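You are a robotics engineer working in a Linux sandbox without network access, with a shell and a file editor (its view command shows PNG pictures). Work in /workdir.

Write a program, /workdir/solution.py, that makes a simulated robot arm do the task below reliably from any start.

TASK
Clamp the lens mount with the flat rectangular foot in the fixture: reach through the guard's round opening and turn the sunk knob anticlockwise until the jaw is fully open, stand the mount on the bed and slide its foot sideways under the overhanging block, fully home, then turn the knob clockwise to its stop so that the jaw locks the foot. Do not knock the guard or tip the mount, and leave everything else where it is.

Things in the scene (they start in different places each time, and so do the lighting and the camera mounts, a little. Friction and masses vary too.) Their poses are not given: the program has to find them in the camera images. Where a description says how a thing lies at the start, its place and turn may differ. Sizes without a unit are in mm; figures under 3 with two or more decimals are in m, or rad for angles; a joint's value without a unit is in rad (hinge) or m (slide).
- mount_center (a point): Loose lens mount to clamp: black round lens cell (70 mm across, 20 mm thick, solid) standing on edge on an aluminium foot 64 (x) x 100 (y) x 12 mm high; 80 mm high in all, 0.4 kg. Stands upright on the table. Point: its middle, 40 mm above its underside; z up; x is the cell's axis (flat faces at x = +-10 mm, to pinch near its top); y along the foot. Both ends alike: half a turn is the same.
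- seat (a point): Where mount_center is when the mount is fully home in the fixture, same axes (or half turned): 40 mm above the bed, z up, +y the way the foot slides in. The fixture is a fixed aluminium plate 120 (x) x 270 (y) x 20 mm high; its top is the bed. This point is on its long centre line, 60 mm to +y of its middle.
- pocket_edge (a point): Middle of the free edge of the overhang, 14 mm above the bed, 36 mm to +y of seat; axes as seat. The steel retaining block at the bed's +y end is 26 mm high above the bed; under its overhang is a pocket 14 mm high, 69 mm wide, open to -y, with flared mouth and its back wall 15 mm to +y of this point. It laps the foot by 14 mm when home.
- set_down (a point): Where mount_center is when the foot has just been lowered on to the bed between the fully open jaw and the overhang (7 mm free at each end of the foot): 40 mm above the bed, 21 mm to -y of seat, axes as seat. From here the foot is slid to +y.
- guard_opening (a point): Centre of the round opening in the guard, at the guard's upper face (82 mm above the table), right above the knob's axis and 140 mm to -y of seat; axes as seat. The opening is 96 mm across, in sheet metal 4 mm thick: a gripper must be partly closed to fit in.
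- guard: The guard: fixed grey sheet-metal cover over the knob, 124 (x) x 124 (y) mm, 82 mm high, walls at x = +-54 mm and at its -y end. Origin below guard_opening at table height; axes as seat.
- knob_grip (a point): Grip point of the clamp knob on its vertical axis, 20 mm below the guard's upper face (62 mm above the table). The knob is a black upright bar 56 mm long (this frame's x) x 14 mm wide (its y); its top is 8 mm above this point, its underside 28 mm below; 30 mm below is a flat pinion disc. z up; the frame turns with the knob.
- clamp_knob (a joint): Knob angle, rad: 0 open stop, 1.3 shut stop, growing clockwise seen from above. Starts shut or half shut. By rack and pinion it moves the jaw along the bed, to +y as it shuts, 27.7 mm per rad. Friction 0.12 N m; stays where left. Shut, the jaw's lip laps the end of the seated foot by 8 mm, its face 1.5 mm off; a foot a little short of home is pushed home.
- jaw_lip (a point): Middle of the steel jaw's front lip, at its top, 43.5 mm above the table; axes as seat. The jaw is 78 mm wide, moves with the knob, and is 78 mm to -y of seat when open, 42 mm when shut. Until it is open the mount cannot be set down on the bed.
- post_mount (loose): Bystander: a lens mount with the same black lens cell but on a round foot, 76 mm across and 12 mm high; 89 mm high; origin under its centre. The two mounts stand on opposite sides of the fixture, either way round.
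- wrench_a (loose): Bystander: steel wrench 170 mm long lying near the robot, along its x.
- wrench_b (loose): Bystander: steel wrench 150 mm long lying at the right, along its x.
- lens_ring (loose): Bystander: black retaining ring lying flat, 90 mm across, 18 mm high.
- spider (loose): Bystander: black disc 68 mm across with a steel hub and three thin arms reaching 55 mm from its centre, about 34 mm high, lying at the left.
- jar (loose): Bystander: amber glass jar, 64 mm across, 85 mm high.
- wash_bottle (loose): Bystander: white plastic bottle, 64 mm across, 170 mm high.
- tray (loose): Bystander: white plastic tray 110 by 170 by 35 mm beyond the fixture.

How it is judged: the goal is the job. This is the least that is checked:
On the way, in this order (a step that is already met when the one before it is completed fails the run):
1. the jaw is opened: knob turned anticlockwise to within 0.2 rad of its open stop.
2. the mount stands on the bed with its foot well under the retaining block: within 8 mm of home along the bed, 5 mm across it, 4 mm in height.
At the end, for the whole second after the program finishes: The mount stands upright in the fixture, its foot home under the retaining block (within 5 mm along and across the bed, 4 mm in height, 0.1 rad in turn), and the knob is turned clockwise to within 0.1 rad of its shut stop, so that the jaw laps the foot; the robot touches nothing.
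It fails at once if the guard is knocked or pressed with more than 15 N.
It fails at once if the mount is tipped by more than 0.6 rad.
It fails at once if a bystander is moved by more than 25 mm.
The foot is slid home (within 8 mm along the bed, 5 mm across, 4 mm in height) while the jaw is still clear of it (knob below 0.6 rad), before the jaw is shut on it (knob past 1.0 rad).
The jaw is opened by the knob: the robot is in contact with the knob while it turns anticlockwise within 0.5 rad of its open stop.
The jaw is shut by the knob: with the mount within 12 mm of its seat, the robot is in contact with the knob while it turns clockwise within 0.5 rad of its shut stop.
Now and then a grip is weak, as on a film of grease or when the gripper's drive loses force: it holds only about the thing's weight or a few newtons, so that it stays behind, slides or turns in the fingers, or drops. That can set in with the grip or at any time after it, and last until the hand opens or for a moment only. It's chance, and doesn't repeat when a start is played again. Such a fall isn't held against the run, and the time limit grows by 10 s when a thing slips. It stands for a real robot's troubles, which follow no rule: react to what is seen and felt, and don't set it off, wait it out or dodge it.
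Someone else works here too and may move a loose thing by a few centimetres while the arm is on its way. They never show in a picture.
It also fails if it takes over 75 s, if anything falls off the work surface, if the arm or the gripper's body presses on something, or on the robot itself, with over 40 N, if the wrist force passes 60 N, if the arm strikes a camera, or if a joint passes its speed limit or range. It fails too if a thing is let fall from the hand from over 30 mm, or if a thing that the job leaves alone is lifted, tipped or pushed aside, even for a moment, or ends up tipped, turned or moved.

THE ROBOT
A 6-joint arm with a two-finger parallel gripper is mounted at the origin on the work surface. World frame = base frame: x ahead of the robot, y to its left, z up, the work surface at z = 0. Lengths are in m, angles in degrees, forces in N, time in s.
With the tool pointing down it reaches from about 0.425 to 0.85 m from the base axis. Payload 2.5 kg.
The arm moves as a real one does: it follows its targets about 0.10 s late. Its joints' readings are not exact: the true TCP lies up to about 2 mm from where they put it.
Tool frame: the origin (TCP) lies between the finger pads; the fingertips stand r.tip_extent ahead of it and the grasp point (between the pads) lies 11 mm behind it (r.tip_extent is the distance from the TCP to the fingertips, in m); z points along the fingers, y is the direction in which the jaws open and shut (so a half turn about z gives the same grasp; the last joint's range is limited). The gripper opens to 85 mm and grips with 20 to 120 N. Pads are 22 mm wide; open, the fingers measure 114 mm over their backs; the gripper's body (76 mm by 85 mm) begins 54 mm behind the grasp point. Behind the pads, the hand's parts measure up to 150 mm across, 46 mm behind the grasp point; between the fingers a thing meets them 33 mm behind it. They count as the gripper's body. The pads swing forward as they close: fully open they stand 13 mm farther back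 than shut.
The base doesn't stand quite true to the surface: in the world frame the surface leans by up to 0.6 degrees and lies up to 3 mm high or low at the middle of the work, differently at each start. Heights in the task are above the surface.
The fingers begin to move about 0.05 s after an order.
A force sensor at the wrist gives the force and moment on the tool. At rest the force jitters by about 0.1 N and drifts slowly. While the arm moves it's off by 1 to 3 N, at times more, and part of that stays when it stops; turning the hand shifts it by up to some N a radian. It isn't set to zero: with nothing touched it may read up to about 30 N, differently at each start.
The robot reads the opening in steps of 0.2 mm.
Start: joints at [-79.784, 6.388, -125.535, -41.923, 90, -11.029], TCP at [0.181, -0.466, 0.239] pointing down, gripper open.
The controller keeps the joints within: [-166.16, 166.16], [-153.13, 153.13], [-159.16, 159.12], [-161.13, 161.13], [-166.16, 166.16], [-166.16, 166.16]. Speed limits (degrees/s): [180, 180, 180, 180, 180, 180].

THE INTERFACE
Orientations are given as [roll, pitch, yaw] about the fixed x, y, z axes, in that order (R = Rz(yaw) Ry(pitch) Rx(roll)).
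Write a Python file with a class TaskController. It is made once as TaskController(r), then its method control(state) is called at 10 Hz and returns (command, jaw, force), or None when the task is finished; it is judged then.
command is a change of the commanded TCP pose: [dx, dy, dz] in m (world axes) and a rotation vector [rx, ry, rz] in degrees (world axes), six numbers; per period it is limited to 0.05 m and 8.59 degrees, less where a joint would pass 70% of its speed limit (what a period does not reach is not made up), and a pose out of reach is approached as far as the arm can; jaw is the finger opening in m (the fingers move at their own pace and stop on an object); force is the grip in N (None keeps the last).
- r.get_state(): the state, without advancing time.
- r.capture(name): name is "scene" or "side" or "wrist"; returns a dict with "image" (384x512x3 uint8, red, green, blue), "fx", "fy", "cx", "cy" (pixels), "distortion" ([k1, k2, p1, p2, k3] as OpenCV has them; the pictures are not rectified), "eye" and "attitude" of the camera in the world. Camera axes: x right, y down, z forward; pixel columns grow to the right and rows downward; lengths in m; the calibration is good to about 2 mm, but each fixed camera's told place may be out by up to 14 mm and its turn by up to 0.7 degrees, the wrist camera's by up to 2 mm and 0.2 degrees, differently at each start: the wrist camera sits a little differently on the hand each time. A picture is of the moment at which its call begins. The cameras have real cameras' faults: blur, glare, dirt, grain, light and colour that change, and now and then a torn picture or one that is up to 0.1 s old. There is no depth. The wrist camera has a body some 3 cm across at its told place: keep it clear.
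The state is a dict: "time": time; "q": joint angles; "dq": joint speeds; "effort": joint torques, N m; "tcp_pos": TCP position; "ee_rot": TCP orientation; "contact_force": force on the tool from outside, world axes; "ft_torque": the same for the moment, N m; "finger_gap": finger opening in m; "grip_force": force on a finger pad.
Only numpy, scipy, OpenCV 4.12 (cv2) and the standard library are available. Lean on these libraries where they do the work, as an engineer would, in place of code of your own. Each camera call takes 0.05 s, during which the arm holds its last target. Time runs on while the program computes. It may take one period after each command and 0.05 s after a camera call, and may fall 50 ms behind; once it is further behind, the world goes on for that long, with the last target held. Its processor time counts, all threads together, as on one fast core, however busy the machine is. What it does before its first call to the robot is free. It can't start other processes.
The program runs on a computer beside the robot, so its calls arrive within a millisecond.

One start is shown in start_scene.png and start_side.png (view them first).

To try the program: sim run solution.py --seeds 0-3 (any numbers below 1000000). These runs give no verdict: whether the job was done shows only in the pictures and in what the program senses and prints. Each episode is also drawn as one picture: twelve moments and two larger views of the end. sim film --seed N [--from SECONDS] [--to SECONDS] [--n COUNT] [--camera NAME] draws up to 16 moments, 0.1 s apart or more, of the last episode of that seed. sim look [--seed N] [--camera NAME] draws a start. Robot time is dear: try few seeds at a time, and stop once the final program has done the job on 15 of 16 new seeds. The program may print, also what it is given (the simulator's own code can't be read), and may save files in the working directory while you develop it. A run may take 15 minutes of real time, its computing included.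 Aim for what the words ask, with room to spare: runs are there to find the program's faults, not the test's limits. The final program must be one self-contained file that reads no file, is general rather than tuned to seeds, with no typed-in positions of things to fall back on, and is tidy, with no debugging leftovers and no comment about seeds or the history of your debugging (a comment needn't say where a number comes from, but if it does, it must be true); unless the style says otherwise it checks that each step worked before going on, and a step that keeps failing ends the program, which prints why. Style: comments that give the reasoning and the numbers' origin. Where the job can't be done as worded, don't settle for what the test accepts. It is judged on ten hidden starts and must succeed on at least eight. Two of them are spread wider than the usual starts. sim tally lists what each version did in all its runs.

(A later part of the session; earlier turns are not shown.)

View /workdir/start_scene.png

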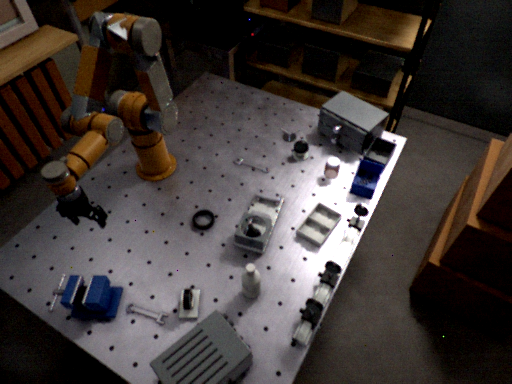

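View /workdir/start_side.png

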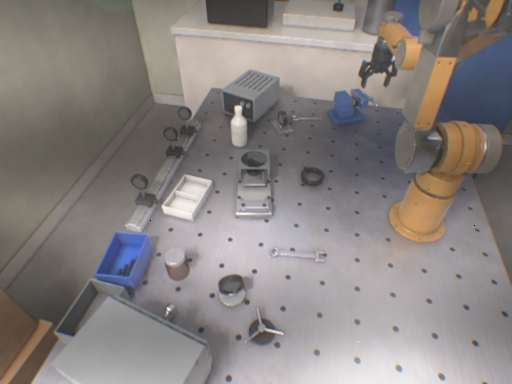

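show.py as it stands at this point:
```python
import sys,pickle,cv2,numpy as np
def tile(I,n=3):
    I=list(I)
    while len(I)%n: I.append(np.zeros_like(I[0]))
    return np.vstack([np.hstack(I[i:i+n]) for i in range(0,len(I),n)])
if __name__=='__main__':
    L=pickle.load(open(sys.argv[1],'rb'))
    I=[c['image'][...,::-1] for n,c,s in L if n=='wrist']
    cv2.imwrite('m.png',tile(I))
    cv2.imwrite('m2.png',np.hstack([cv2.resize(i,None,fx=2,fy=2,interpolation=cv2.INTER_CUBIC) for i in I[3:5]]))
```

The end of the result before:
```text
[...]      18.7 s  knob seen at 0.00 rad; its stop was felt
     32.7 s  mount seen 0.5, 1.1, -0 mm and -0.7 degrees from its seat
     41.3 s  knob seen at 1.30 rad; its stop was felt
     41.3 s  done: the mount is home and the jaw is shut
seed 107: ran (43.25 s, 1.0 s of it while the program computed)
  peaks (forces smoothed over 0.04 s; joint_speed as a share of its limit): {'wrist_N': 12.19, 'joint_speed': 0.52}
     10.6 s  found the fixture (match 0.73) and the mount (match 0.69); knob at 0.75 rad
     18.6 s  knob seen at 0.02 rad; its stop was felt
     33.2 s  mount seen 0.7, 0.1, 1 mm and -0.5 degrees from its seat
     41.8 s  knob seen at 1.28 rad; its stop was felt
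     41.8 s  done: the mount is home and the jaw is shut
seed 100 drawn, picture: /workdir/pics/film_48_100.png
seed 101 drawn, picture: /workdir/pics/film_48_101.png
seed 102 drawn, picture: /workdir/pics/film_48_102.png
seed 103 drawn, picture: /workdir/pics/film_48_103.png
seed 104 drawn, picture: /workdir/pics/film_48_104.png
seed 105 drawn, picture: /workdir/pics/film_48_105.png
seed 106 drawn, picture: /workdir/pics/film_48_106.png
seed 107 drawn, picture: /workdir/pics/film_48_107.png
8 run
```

```bash
cd /workdir; sim run solution.py --seeds 108-115 | grep -v -e printed -e drawn | tee f2.txt
python3 - <<'E'
import glob,cv2
from show import tile
for k,r in enumerate((range(100,108),range(108,116))):
    I=[]
    for s in r:
        im=cv2.imread(glob.glob(f'pics/film_*_{s}.png')[0])[675:].copy(); cv2.putText(im,str(s),(500,40),0,1.2,(0,255,255),3); I.append(cv2.resize(im,None,fx=.85,fy=.85,interpolation=cv2.INTER_AREA))
    cv2.imwrite(f'm{k}.png',tile(I,2))
E
```

View /workdir/m0.png

View /workdir/m1.png

```text
seed 108: ran (43.51 s, 1.26 s of it while the program computed)
  peaks (forces smoothed over 0.04 s; joint_speed as a share of its limit): {'wrist_N': 16.87, 'joint_speed': 0.5}; upsets: ['mount was moved 27 mm at 13.7 s']
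     11.3 s  found the fixture (match 0.68) and the mount (match 0.78); knob at 0.75 rad
     18.5 s  knob seen at 0.05 rad; its stop was felt
     33.4 s  mount seen 0.6, 1.3, -0 mm and -0.2 degrees from its seat
     42.1 s  knob seen at 1.30 rad; its stop was felt
     42.1 s  done: the mount is home and the jaw is shut
seed 109: ran (42.18 s, 1.02 s of it while the program computed)
  peaks (forces smoothed over 0.04 s; joint_speed as a share of its limit): {'wrist_N': 15.26, 'joint_speed': 0.49}
     10.9 s  found the fixture (match 0.69) and the mount (match 0.75); knob at 0.81 rad
     18.1 s  knob seen at 0.00 rad; its stop was felt
     33.1 s  mount seen -1.5, 1.8, -0 mm and 0.7 degrees from its seat
     40.7 s  knob seen at 1.30 rad; its stop was felt
     40.7 s  done: the mount is home and the jaw is shut
seed 110: ran (42.35 s, 1.3 s of it while the program computed)
  peaks (forces smoothed over 0.04 s; joint_speed as a share of its limit): {'wrist_N': 14.61, 'joint_speed': 0.52}
     11.6 s  found the fixture (match 0.73) and the mount (match 0.58); knob at 1.10 rad
     19.1 s  knob seen at 0.00 rad; its stop was felt
     33.3 s  mount seen -1.1, 1.6, -0 mm and 0.2 degrees from its seat
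     40.9 s  knob seen at 1.29 rad; its stop was felt
     40.9 s  done: the mount is home and the jaw is shut
seed 111: ran (43.02 s, 1.07 s of it while the program computed)
  peaks (forces smoothed over 0.04 s; joint_speed as a share of its limit): {'wrist_N': 8.98, 'joint_speed': 0.54}
     10.6 s  found the fixture (match 0.70) and the mount (match 0.68); knob at 0.94 rad
     17.9 s  knob seen at 0.04 rad; its stop was felt
     33.0 s  mount seen -0.5, 0.6, -0 mm and -0.1 degrees from its seat
     41.6 s  knob seen at 1.30 rad; its stop was felt
     41.6 s  done: the mount is home and the jaw is shut
seed 112: ran (41.48 s, 1.02 s of it while the program computed)
  peaks (forces smoothed over 0.04 s; joint_speed as a share of its limit): {'wrist_N': 13.76, 'joint_speed': 0.48}
     11.1 s  found the fixture (match 0.66) and the mount (match 0.72); knob at 1.18 rad
     18.8 s  knob seen at 0.01 rad; its stop was felt
     32.4 s  mount seen 0.4, 1.8, -0 mm and 1.1 degrees from its seat
     40.0 s  knob seen at 1.30 rad; its stop was felt
     40.0 s  done: the mount is home and the jaw is shut
seed 113: ran (44.59 s, 1.04 s of it while the program computed)
  peaks (forces smoothed over 0.04 s; joint_speed as a share of its limit): {'wrist_N': 8.26, 'joint_speed': 0.55}
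     11.2 s  found the fixture (match 0.67) and the mount (match 0.68); knob at 0.88 rad
     18.3 s  knob seen at 0.00 rad; its stop was felt
     34.5 s  mount seen 0.1, 0.4, -0 mm and -0.0 degrees from its seat
     43.1 s  knob seen at 1.30 rad; its stop was felt
     43.1 s  done: the mount is home and the jaw is shut
seed 114: ran (40.61 s, 0.96 s of it while the program computed)
  peaks (forces smoothed over 0.04 s; joint_speed as a share of its limit): {'wrist_N': 17.66, 'joint_speed': 0.51}
     10.5 s  found the fixture (match 0.72) and the mount (match 0.63); knob at 0.79 rad
     18.5 s  knob seen at 0.01 rad; its stop was felt
     31.5 s  mount seen 0.4, 1.1, -0 mm and -0.5 degrees from its seat
     39.2 s  knob seen at 1.30 rad; its stop was felt
     39.2 s  done: the mount is home and the jaw is shut
seed 115: ran (40.97 s, 1.12 s of it while the program computed)
  peaks (forces smoothed over 0.04 s; joint_speed as a share of its limit): {'wrist_N': 16.42, 'joint_speed': 0.51}
     10.4 s  found the fixture (match 0.69) and the mount (match 0.82); knob at 0.77 rad
     17.8 s  knob seen at 0.00 rad; its stop was felt
     31.9 s  mount seen -1.6, 2.0, -0 mm and 1.0 degrees from its seat
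     39.5 s  knob seen at 1.30 rad; its stop was felt
     39.5 s  done: the mount is home and the jaw is shut
8 run
```

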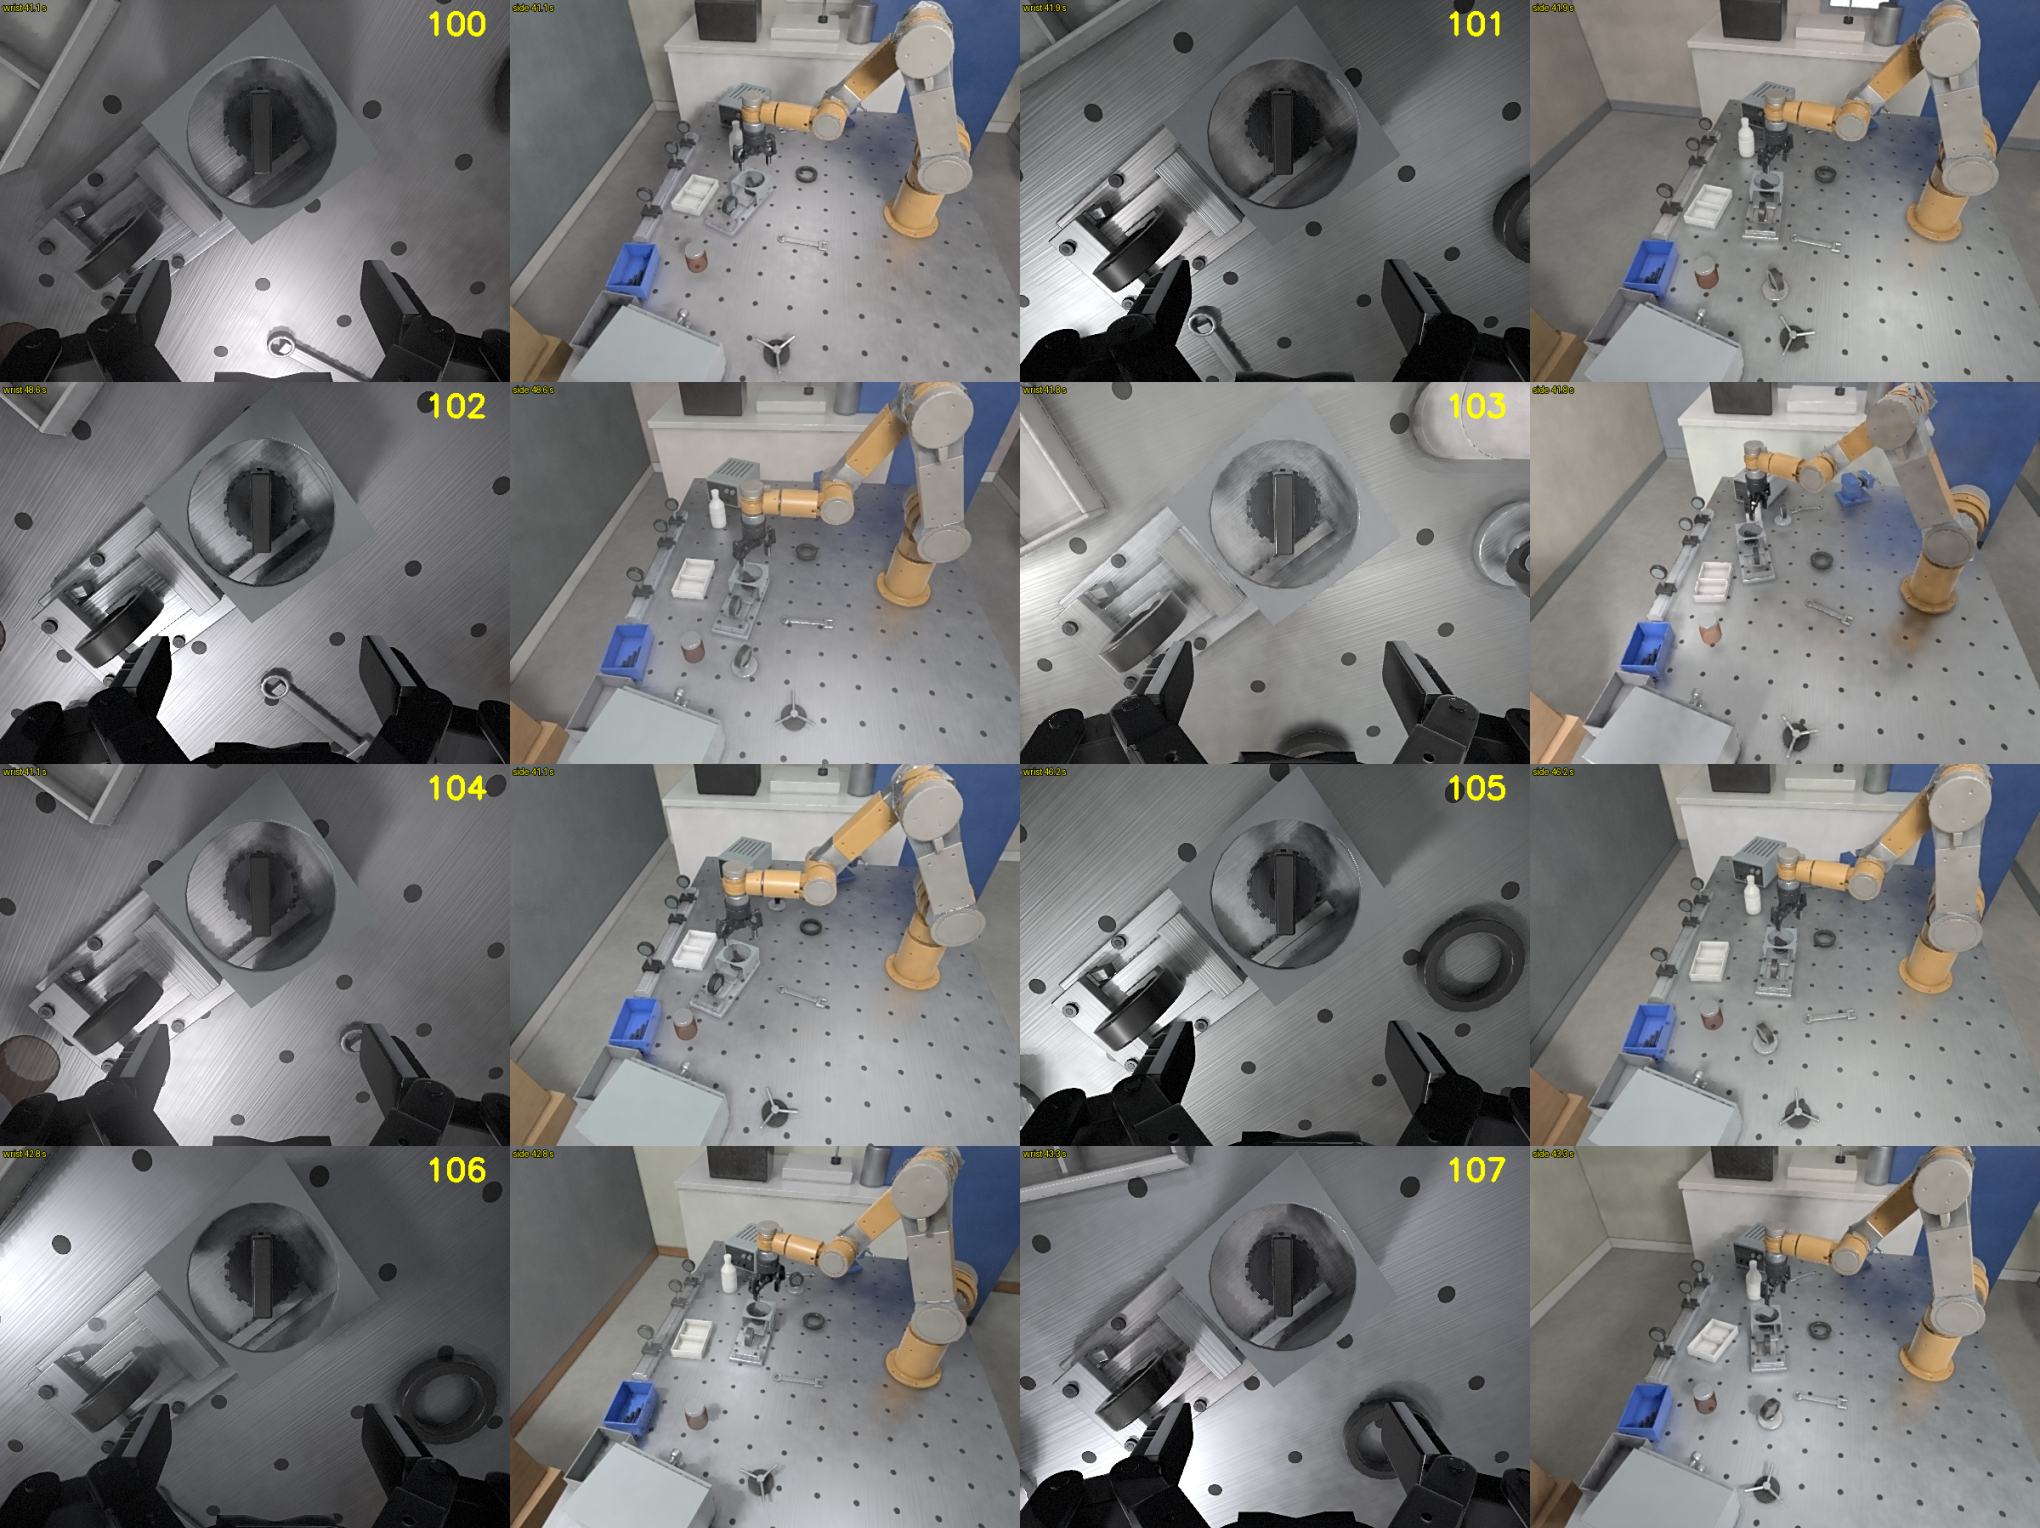

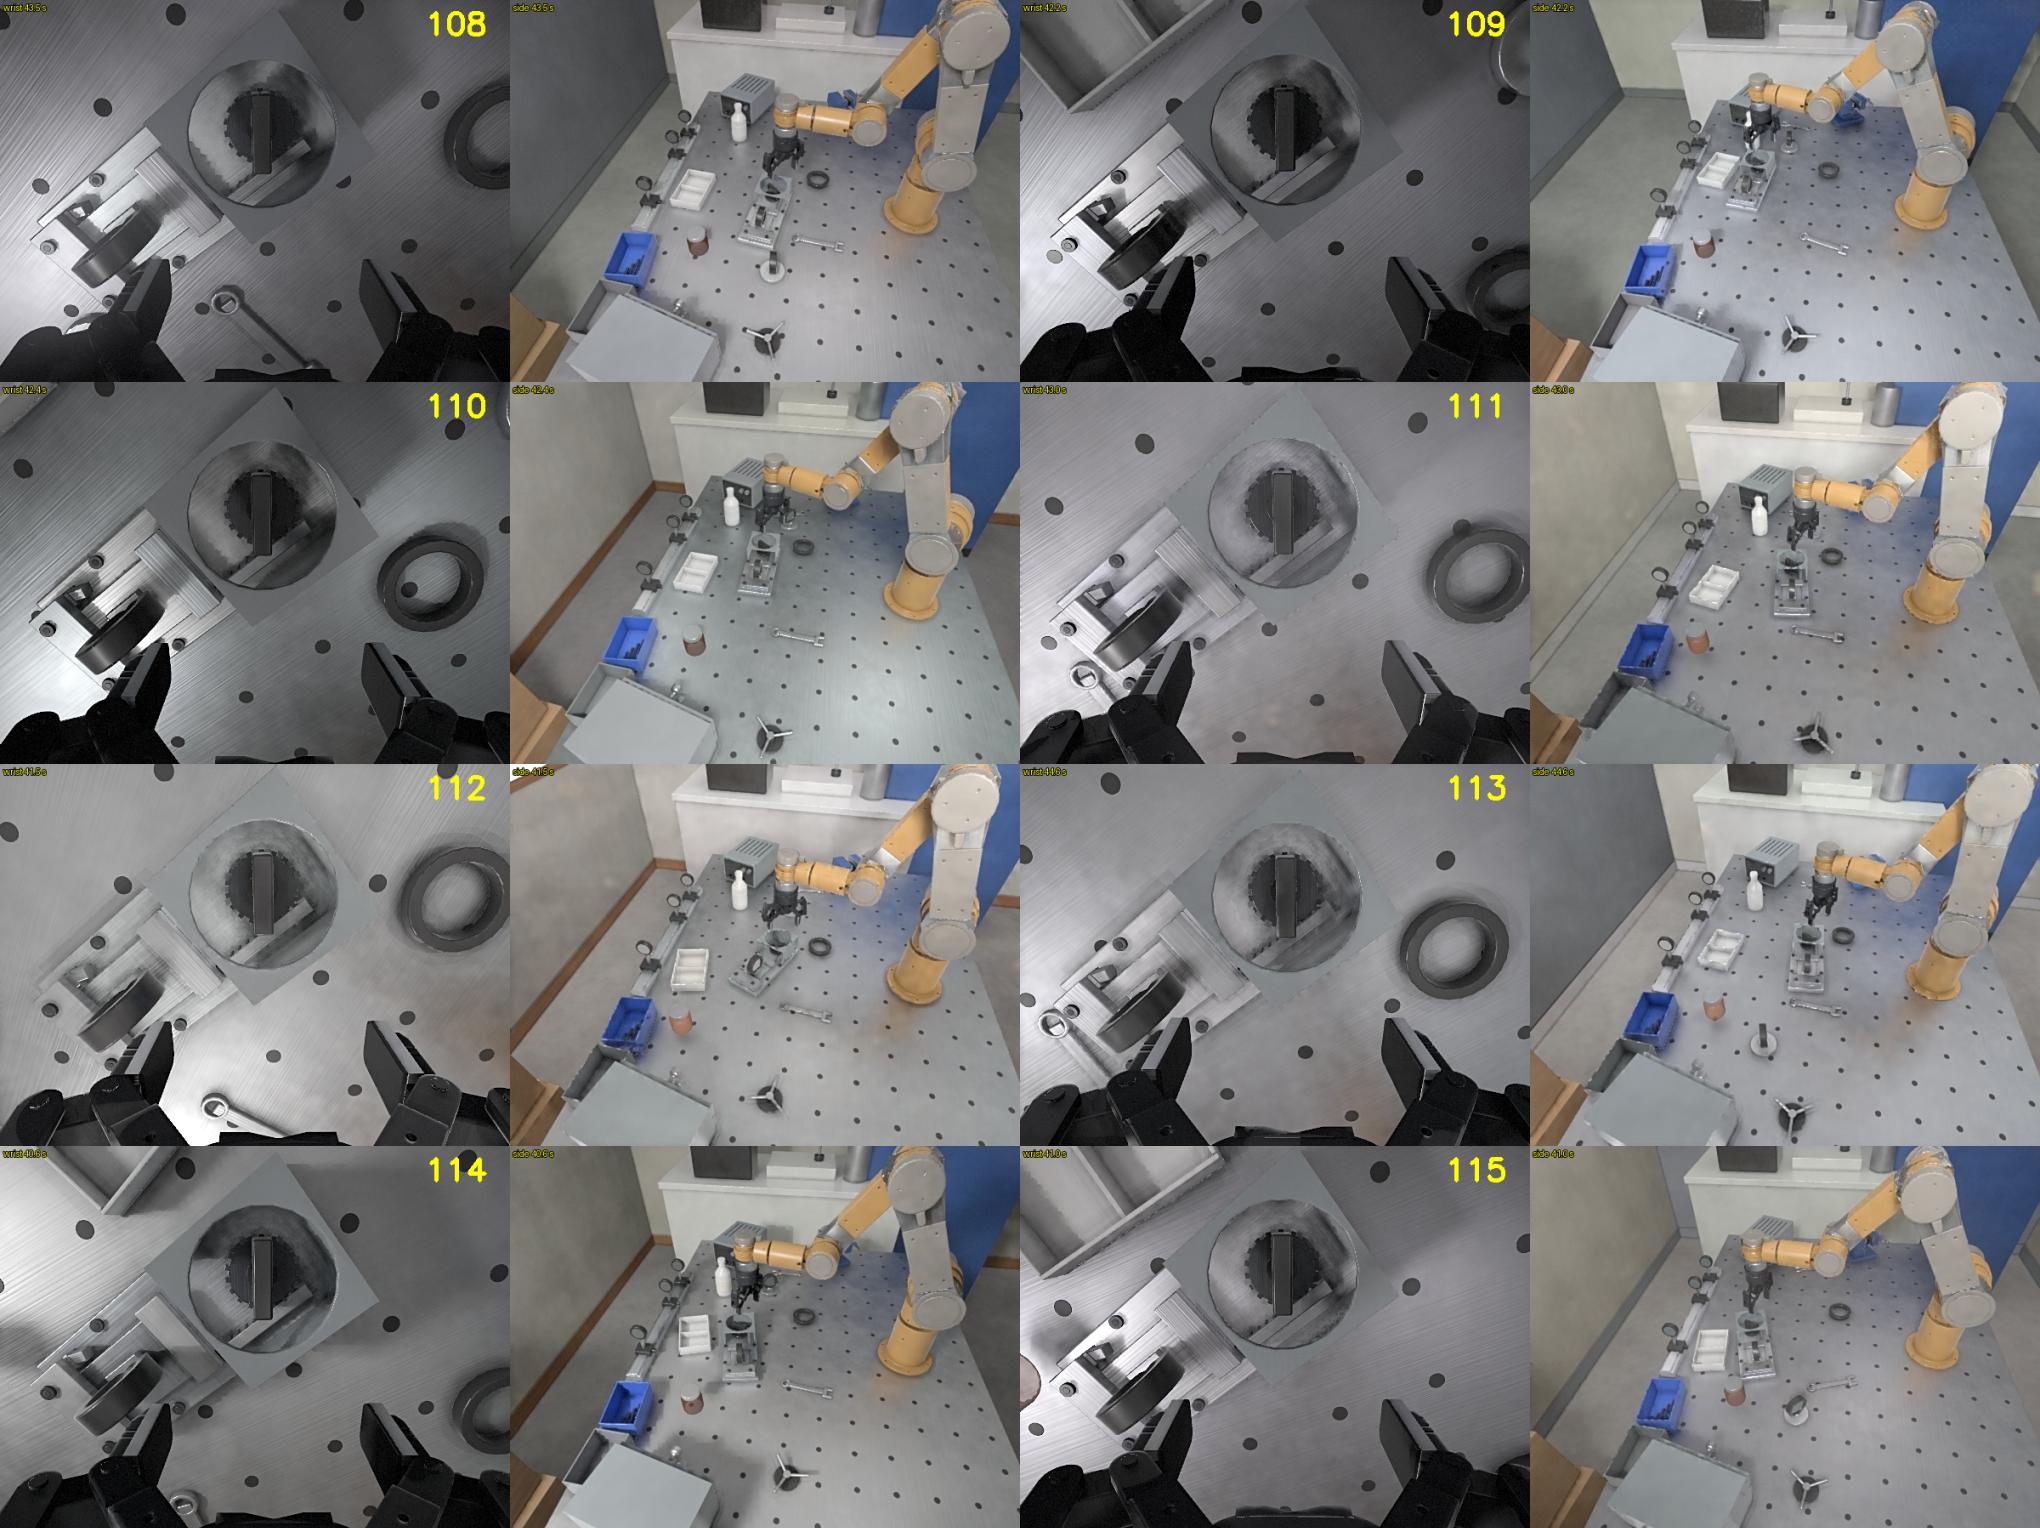

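```bash
cd /workdir; for s in $(seq 100 115); do sim film --seed $s --n 2 --camera scene | grep -o '/workdir.*png'; done > fl.txt; python3 - <<'E'
import cv2,numpy as np
from show import tile
I=[]
for s,f in enumerate(open('fl.txt').read().split()):
    im=cv2.imread(f,0); w=im.shape[1]//2
    if s==0: print(im.shape)
    a,b=im[:,:w],im[:,w:2*w]; o=np.dstack([b,b,a]); h=len(o); o=cv2.resize(o[int(.22*h):int(.92*h),int(.2*w):int(.75*w)],(500,480)); cv2.putText(o,str(100+s),(400,40),0,1,(0,255,255),2); I.append(o)
cv2.imwrite('m.png',tile(I,4))
E
md5sum solution.py; sim tally | tail -30
```

View /workdir/m.png

```text
(450, 1200)
8a38920aece7620b0fb3b0545ef9e686  solution.py
versions 1-1: 1 runs
version 2, p1.py: 1 runs, on seeds 0; peak wrist force 1 N, highest fall 0 mm, largest shift of a thing to be left alone 0 mm
version 3, p1.py: 12 runs, on seeds 0-11; peak wrist force 2 N, highest fall 0 mm, largest shift of a thing to be left alone 0 mm
version 4, p2.py: 5 runs, on seeds 0-2,5,9; peak wrist force 2 N, highest fall 0 mm, largest shift of a thing to be left alone 0 mm
version 5, dev.py: 2 runs, on seeds 0-1; peak wrist force 9 N, highest fall 37 mm, largest shift of a thing to be left alone 0 mm
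version 6, dev.py: 4 runs, on seeds 1-4; peak wrist force 17 N, highest fall 0 mm, largest shift of a thing to be left alone 0 mm
version 7, dev.py: 6 runs, on seeds 3,5-9; peak wrist force 17 N, highest fall 0 mm, largest shift of a thing to be left alone 0 mm
version 8, dev.py: 1 runs, on seeds 10; peak wrist force 14 N, highest fall 5 mm, largest shift of a thing to be left alone 0 mm
version 9, dev.py: 1 runs, on seeds 11; peak wrist force 17 N, highest fall 10 mm, largest shift of a thing to be left alone 0 mm
version 10, dev.py: 1 runs, on seeds 12; peak wrist force 21 N, highest fall 4 mm, largest shift of a thing to be left alone 0 mm
version 11, dev.py: 1 runs, on seeds 10; peak wrist force 18 N, highest fall 3 mm, largest shift of a thing to be left alone 0 mm
version 12, dev.py: 5 runs, on seeds 12-16; peak wrist force 16 N, highest fall 0 mm, largest shift of a thing to be left alone 0 mm
version 13, solution.py as it stands: 16 runs, on seeds 100-115; peak wrist force 18 N, highest fall 0 mm, largest shift of a thing to be left alone 0 mm
```

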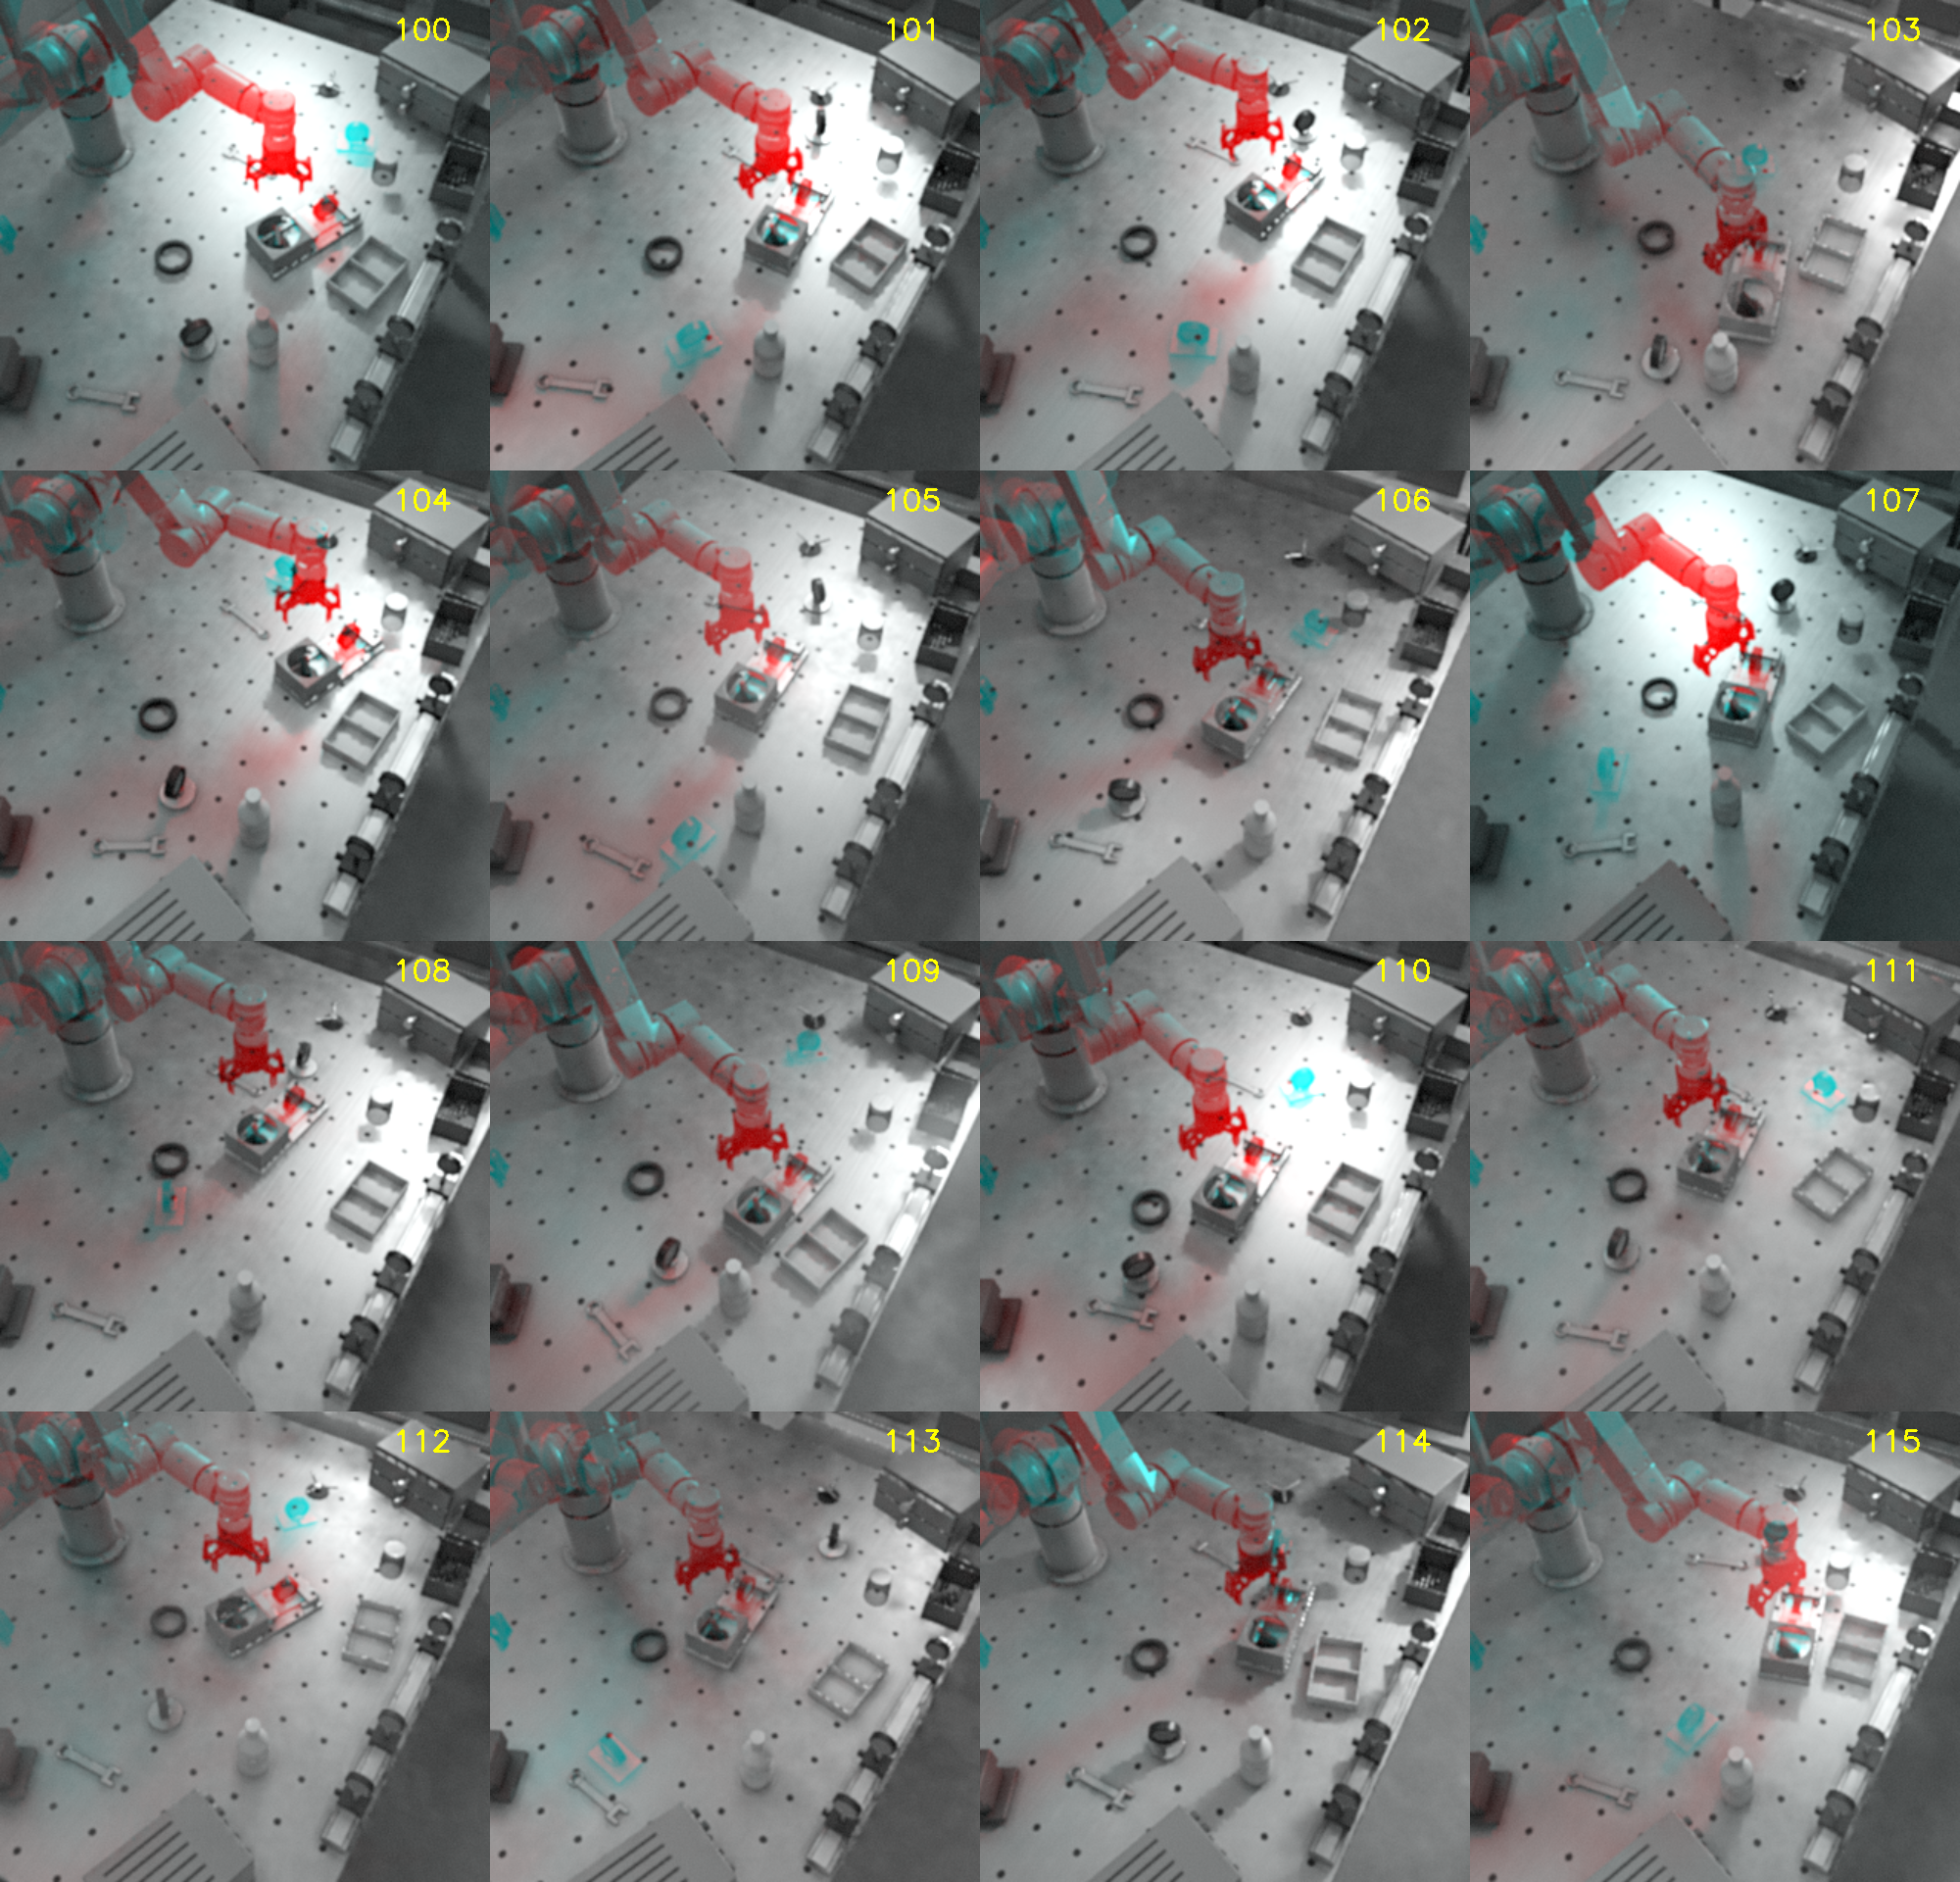

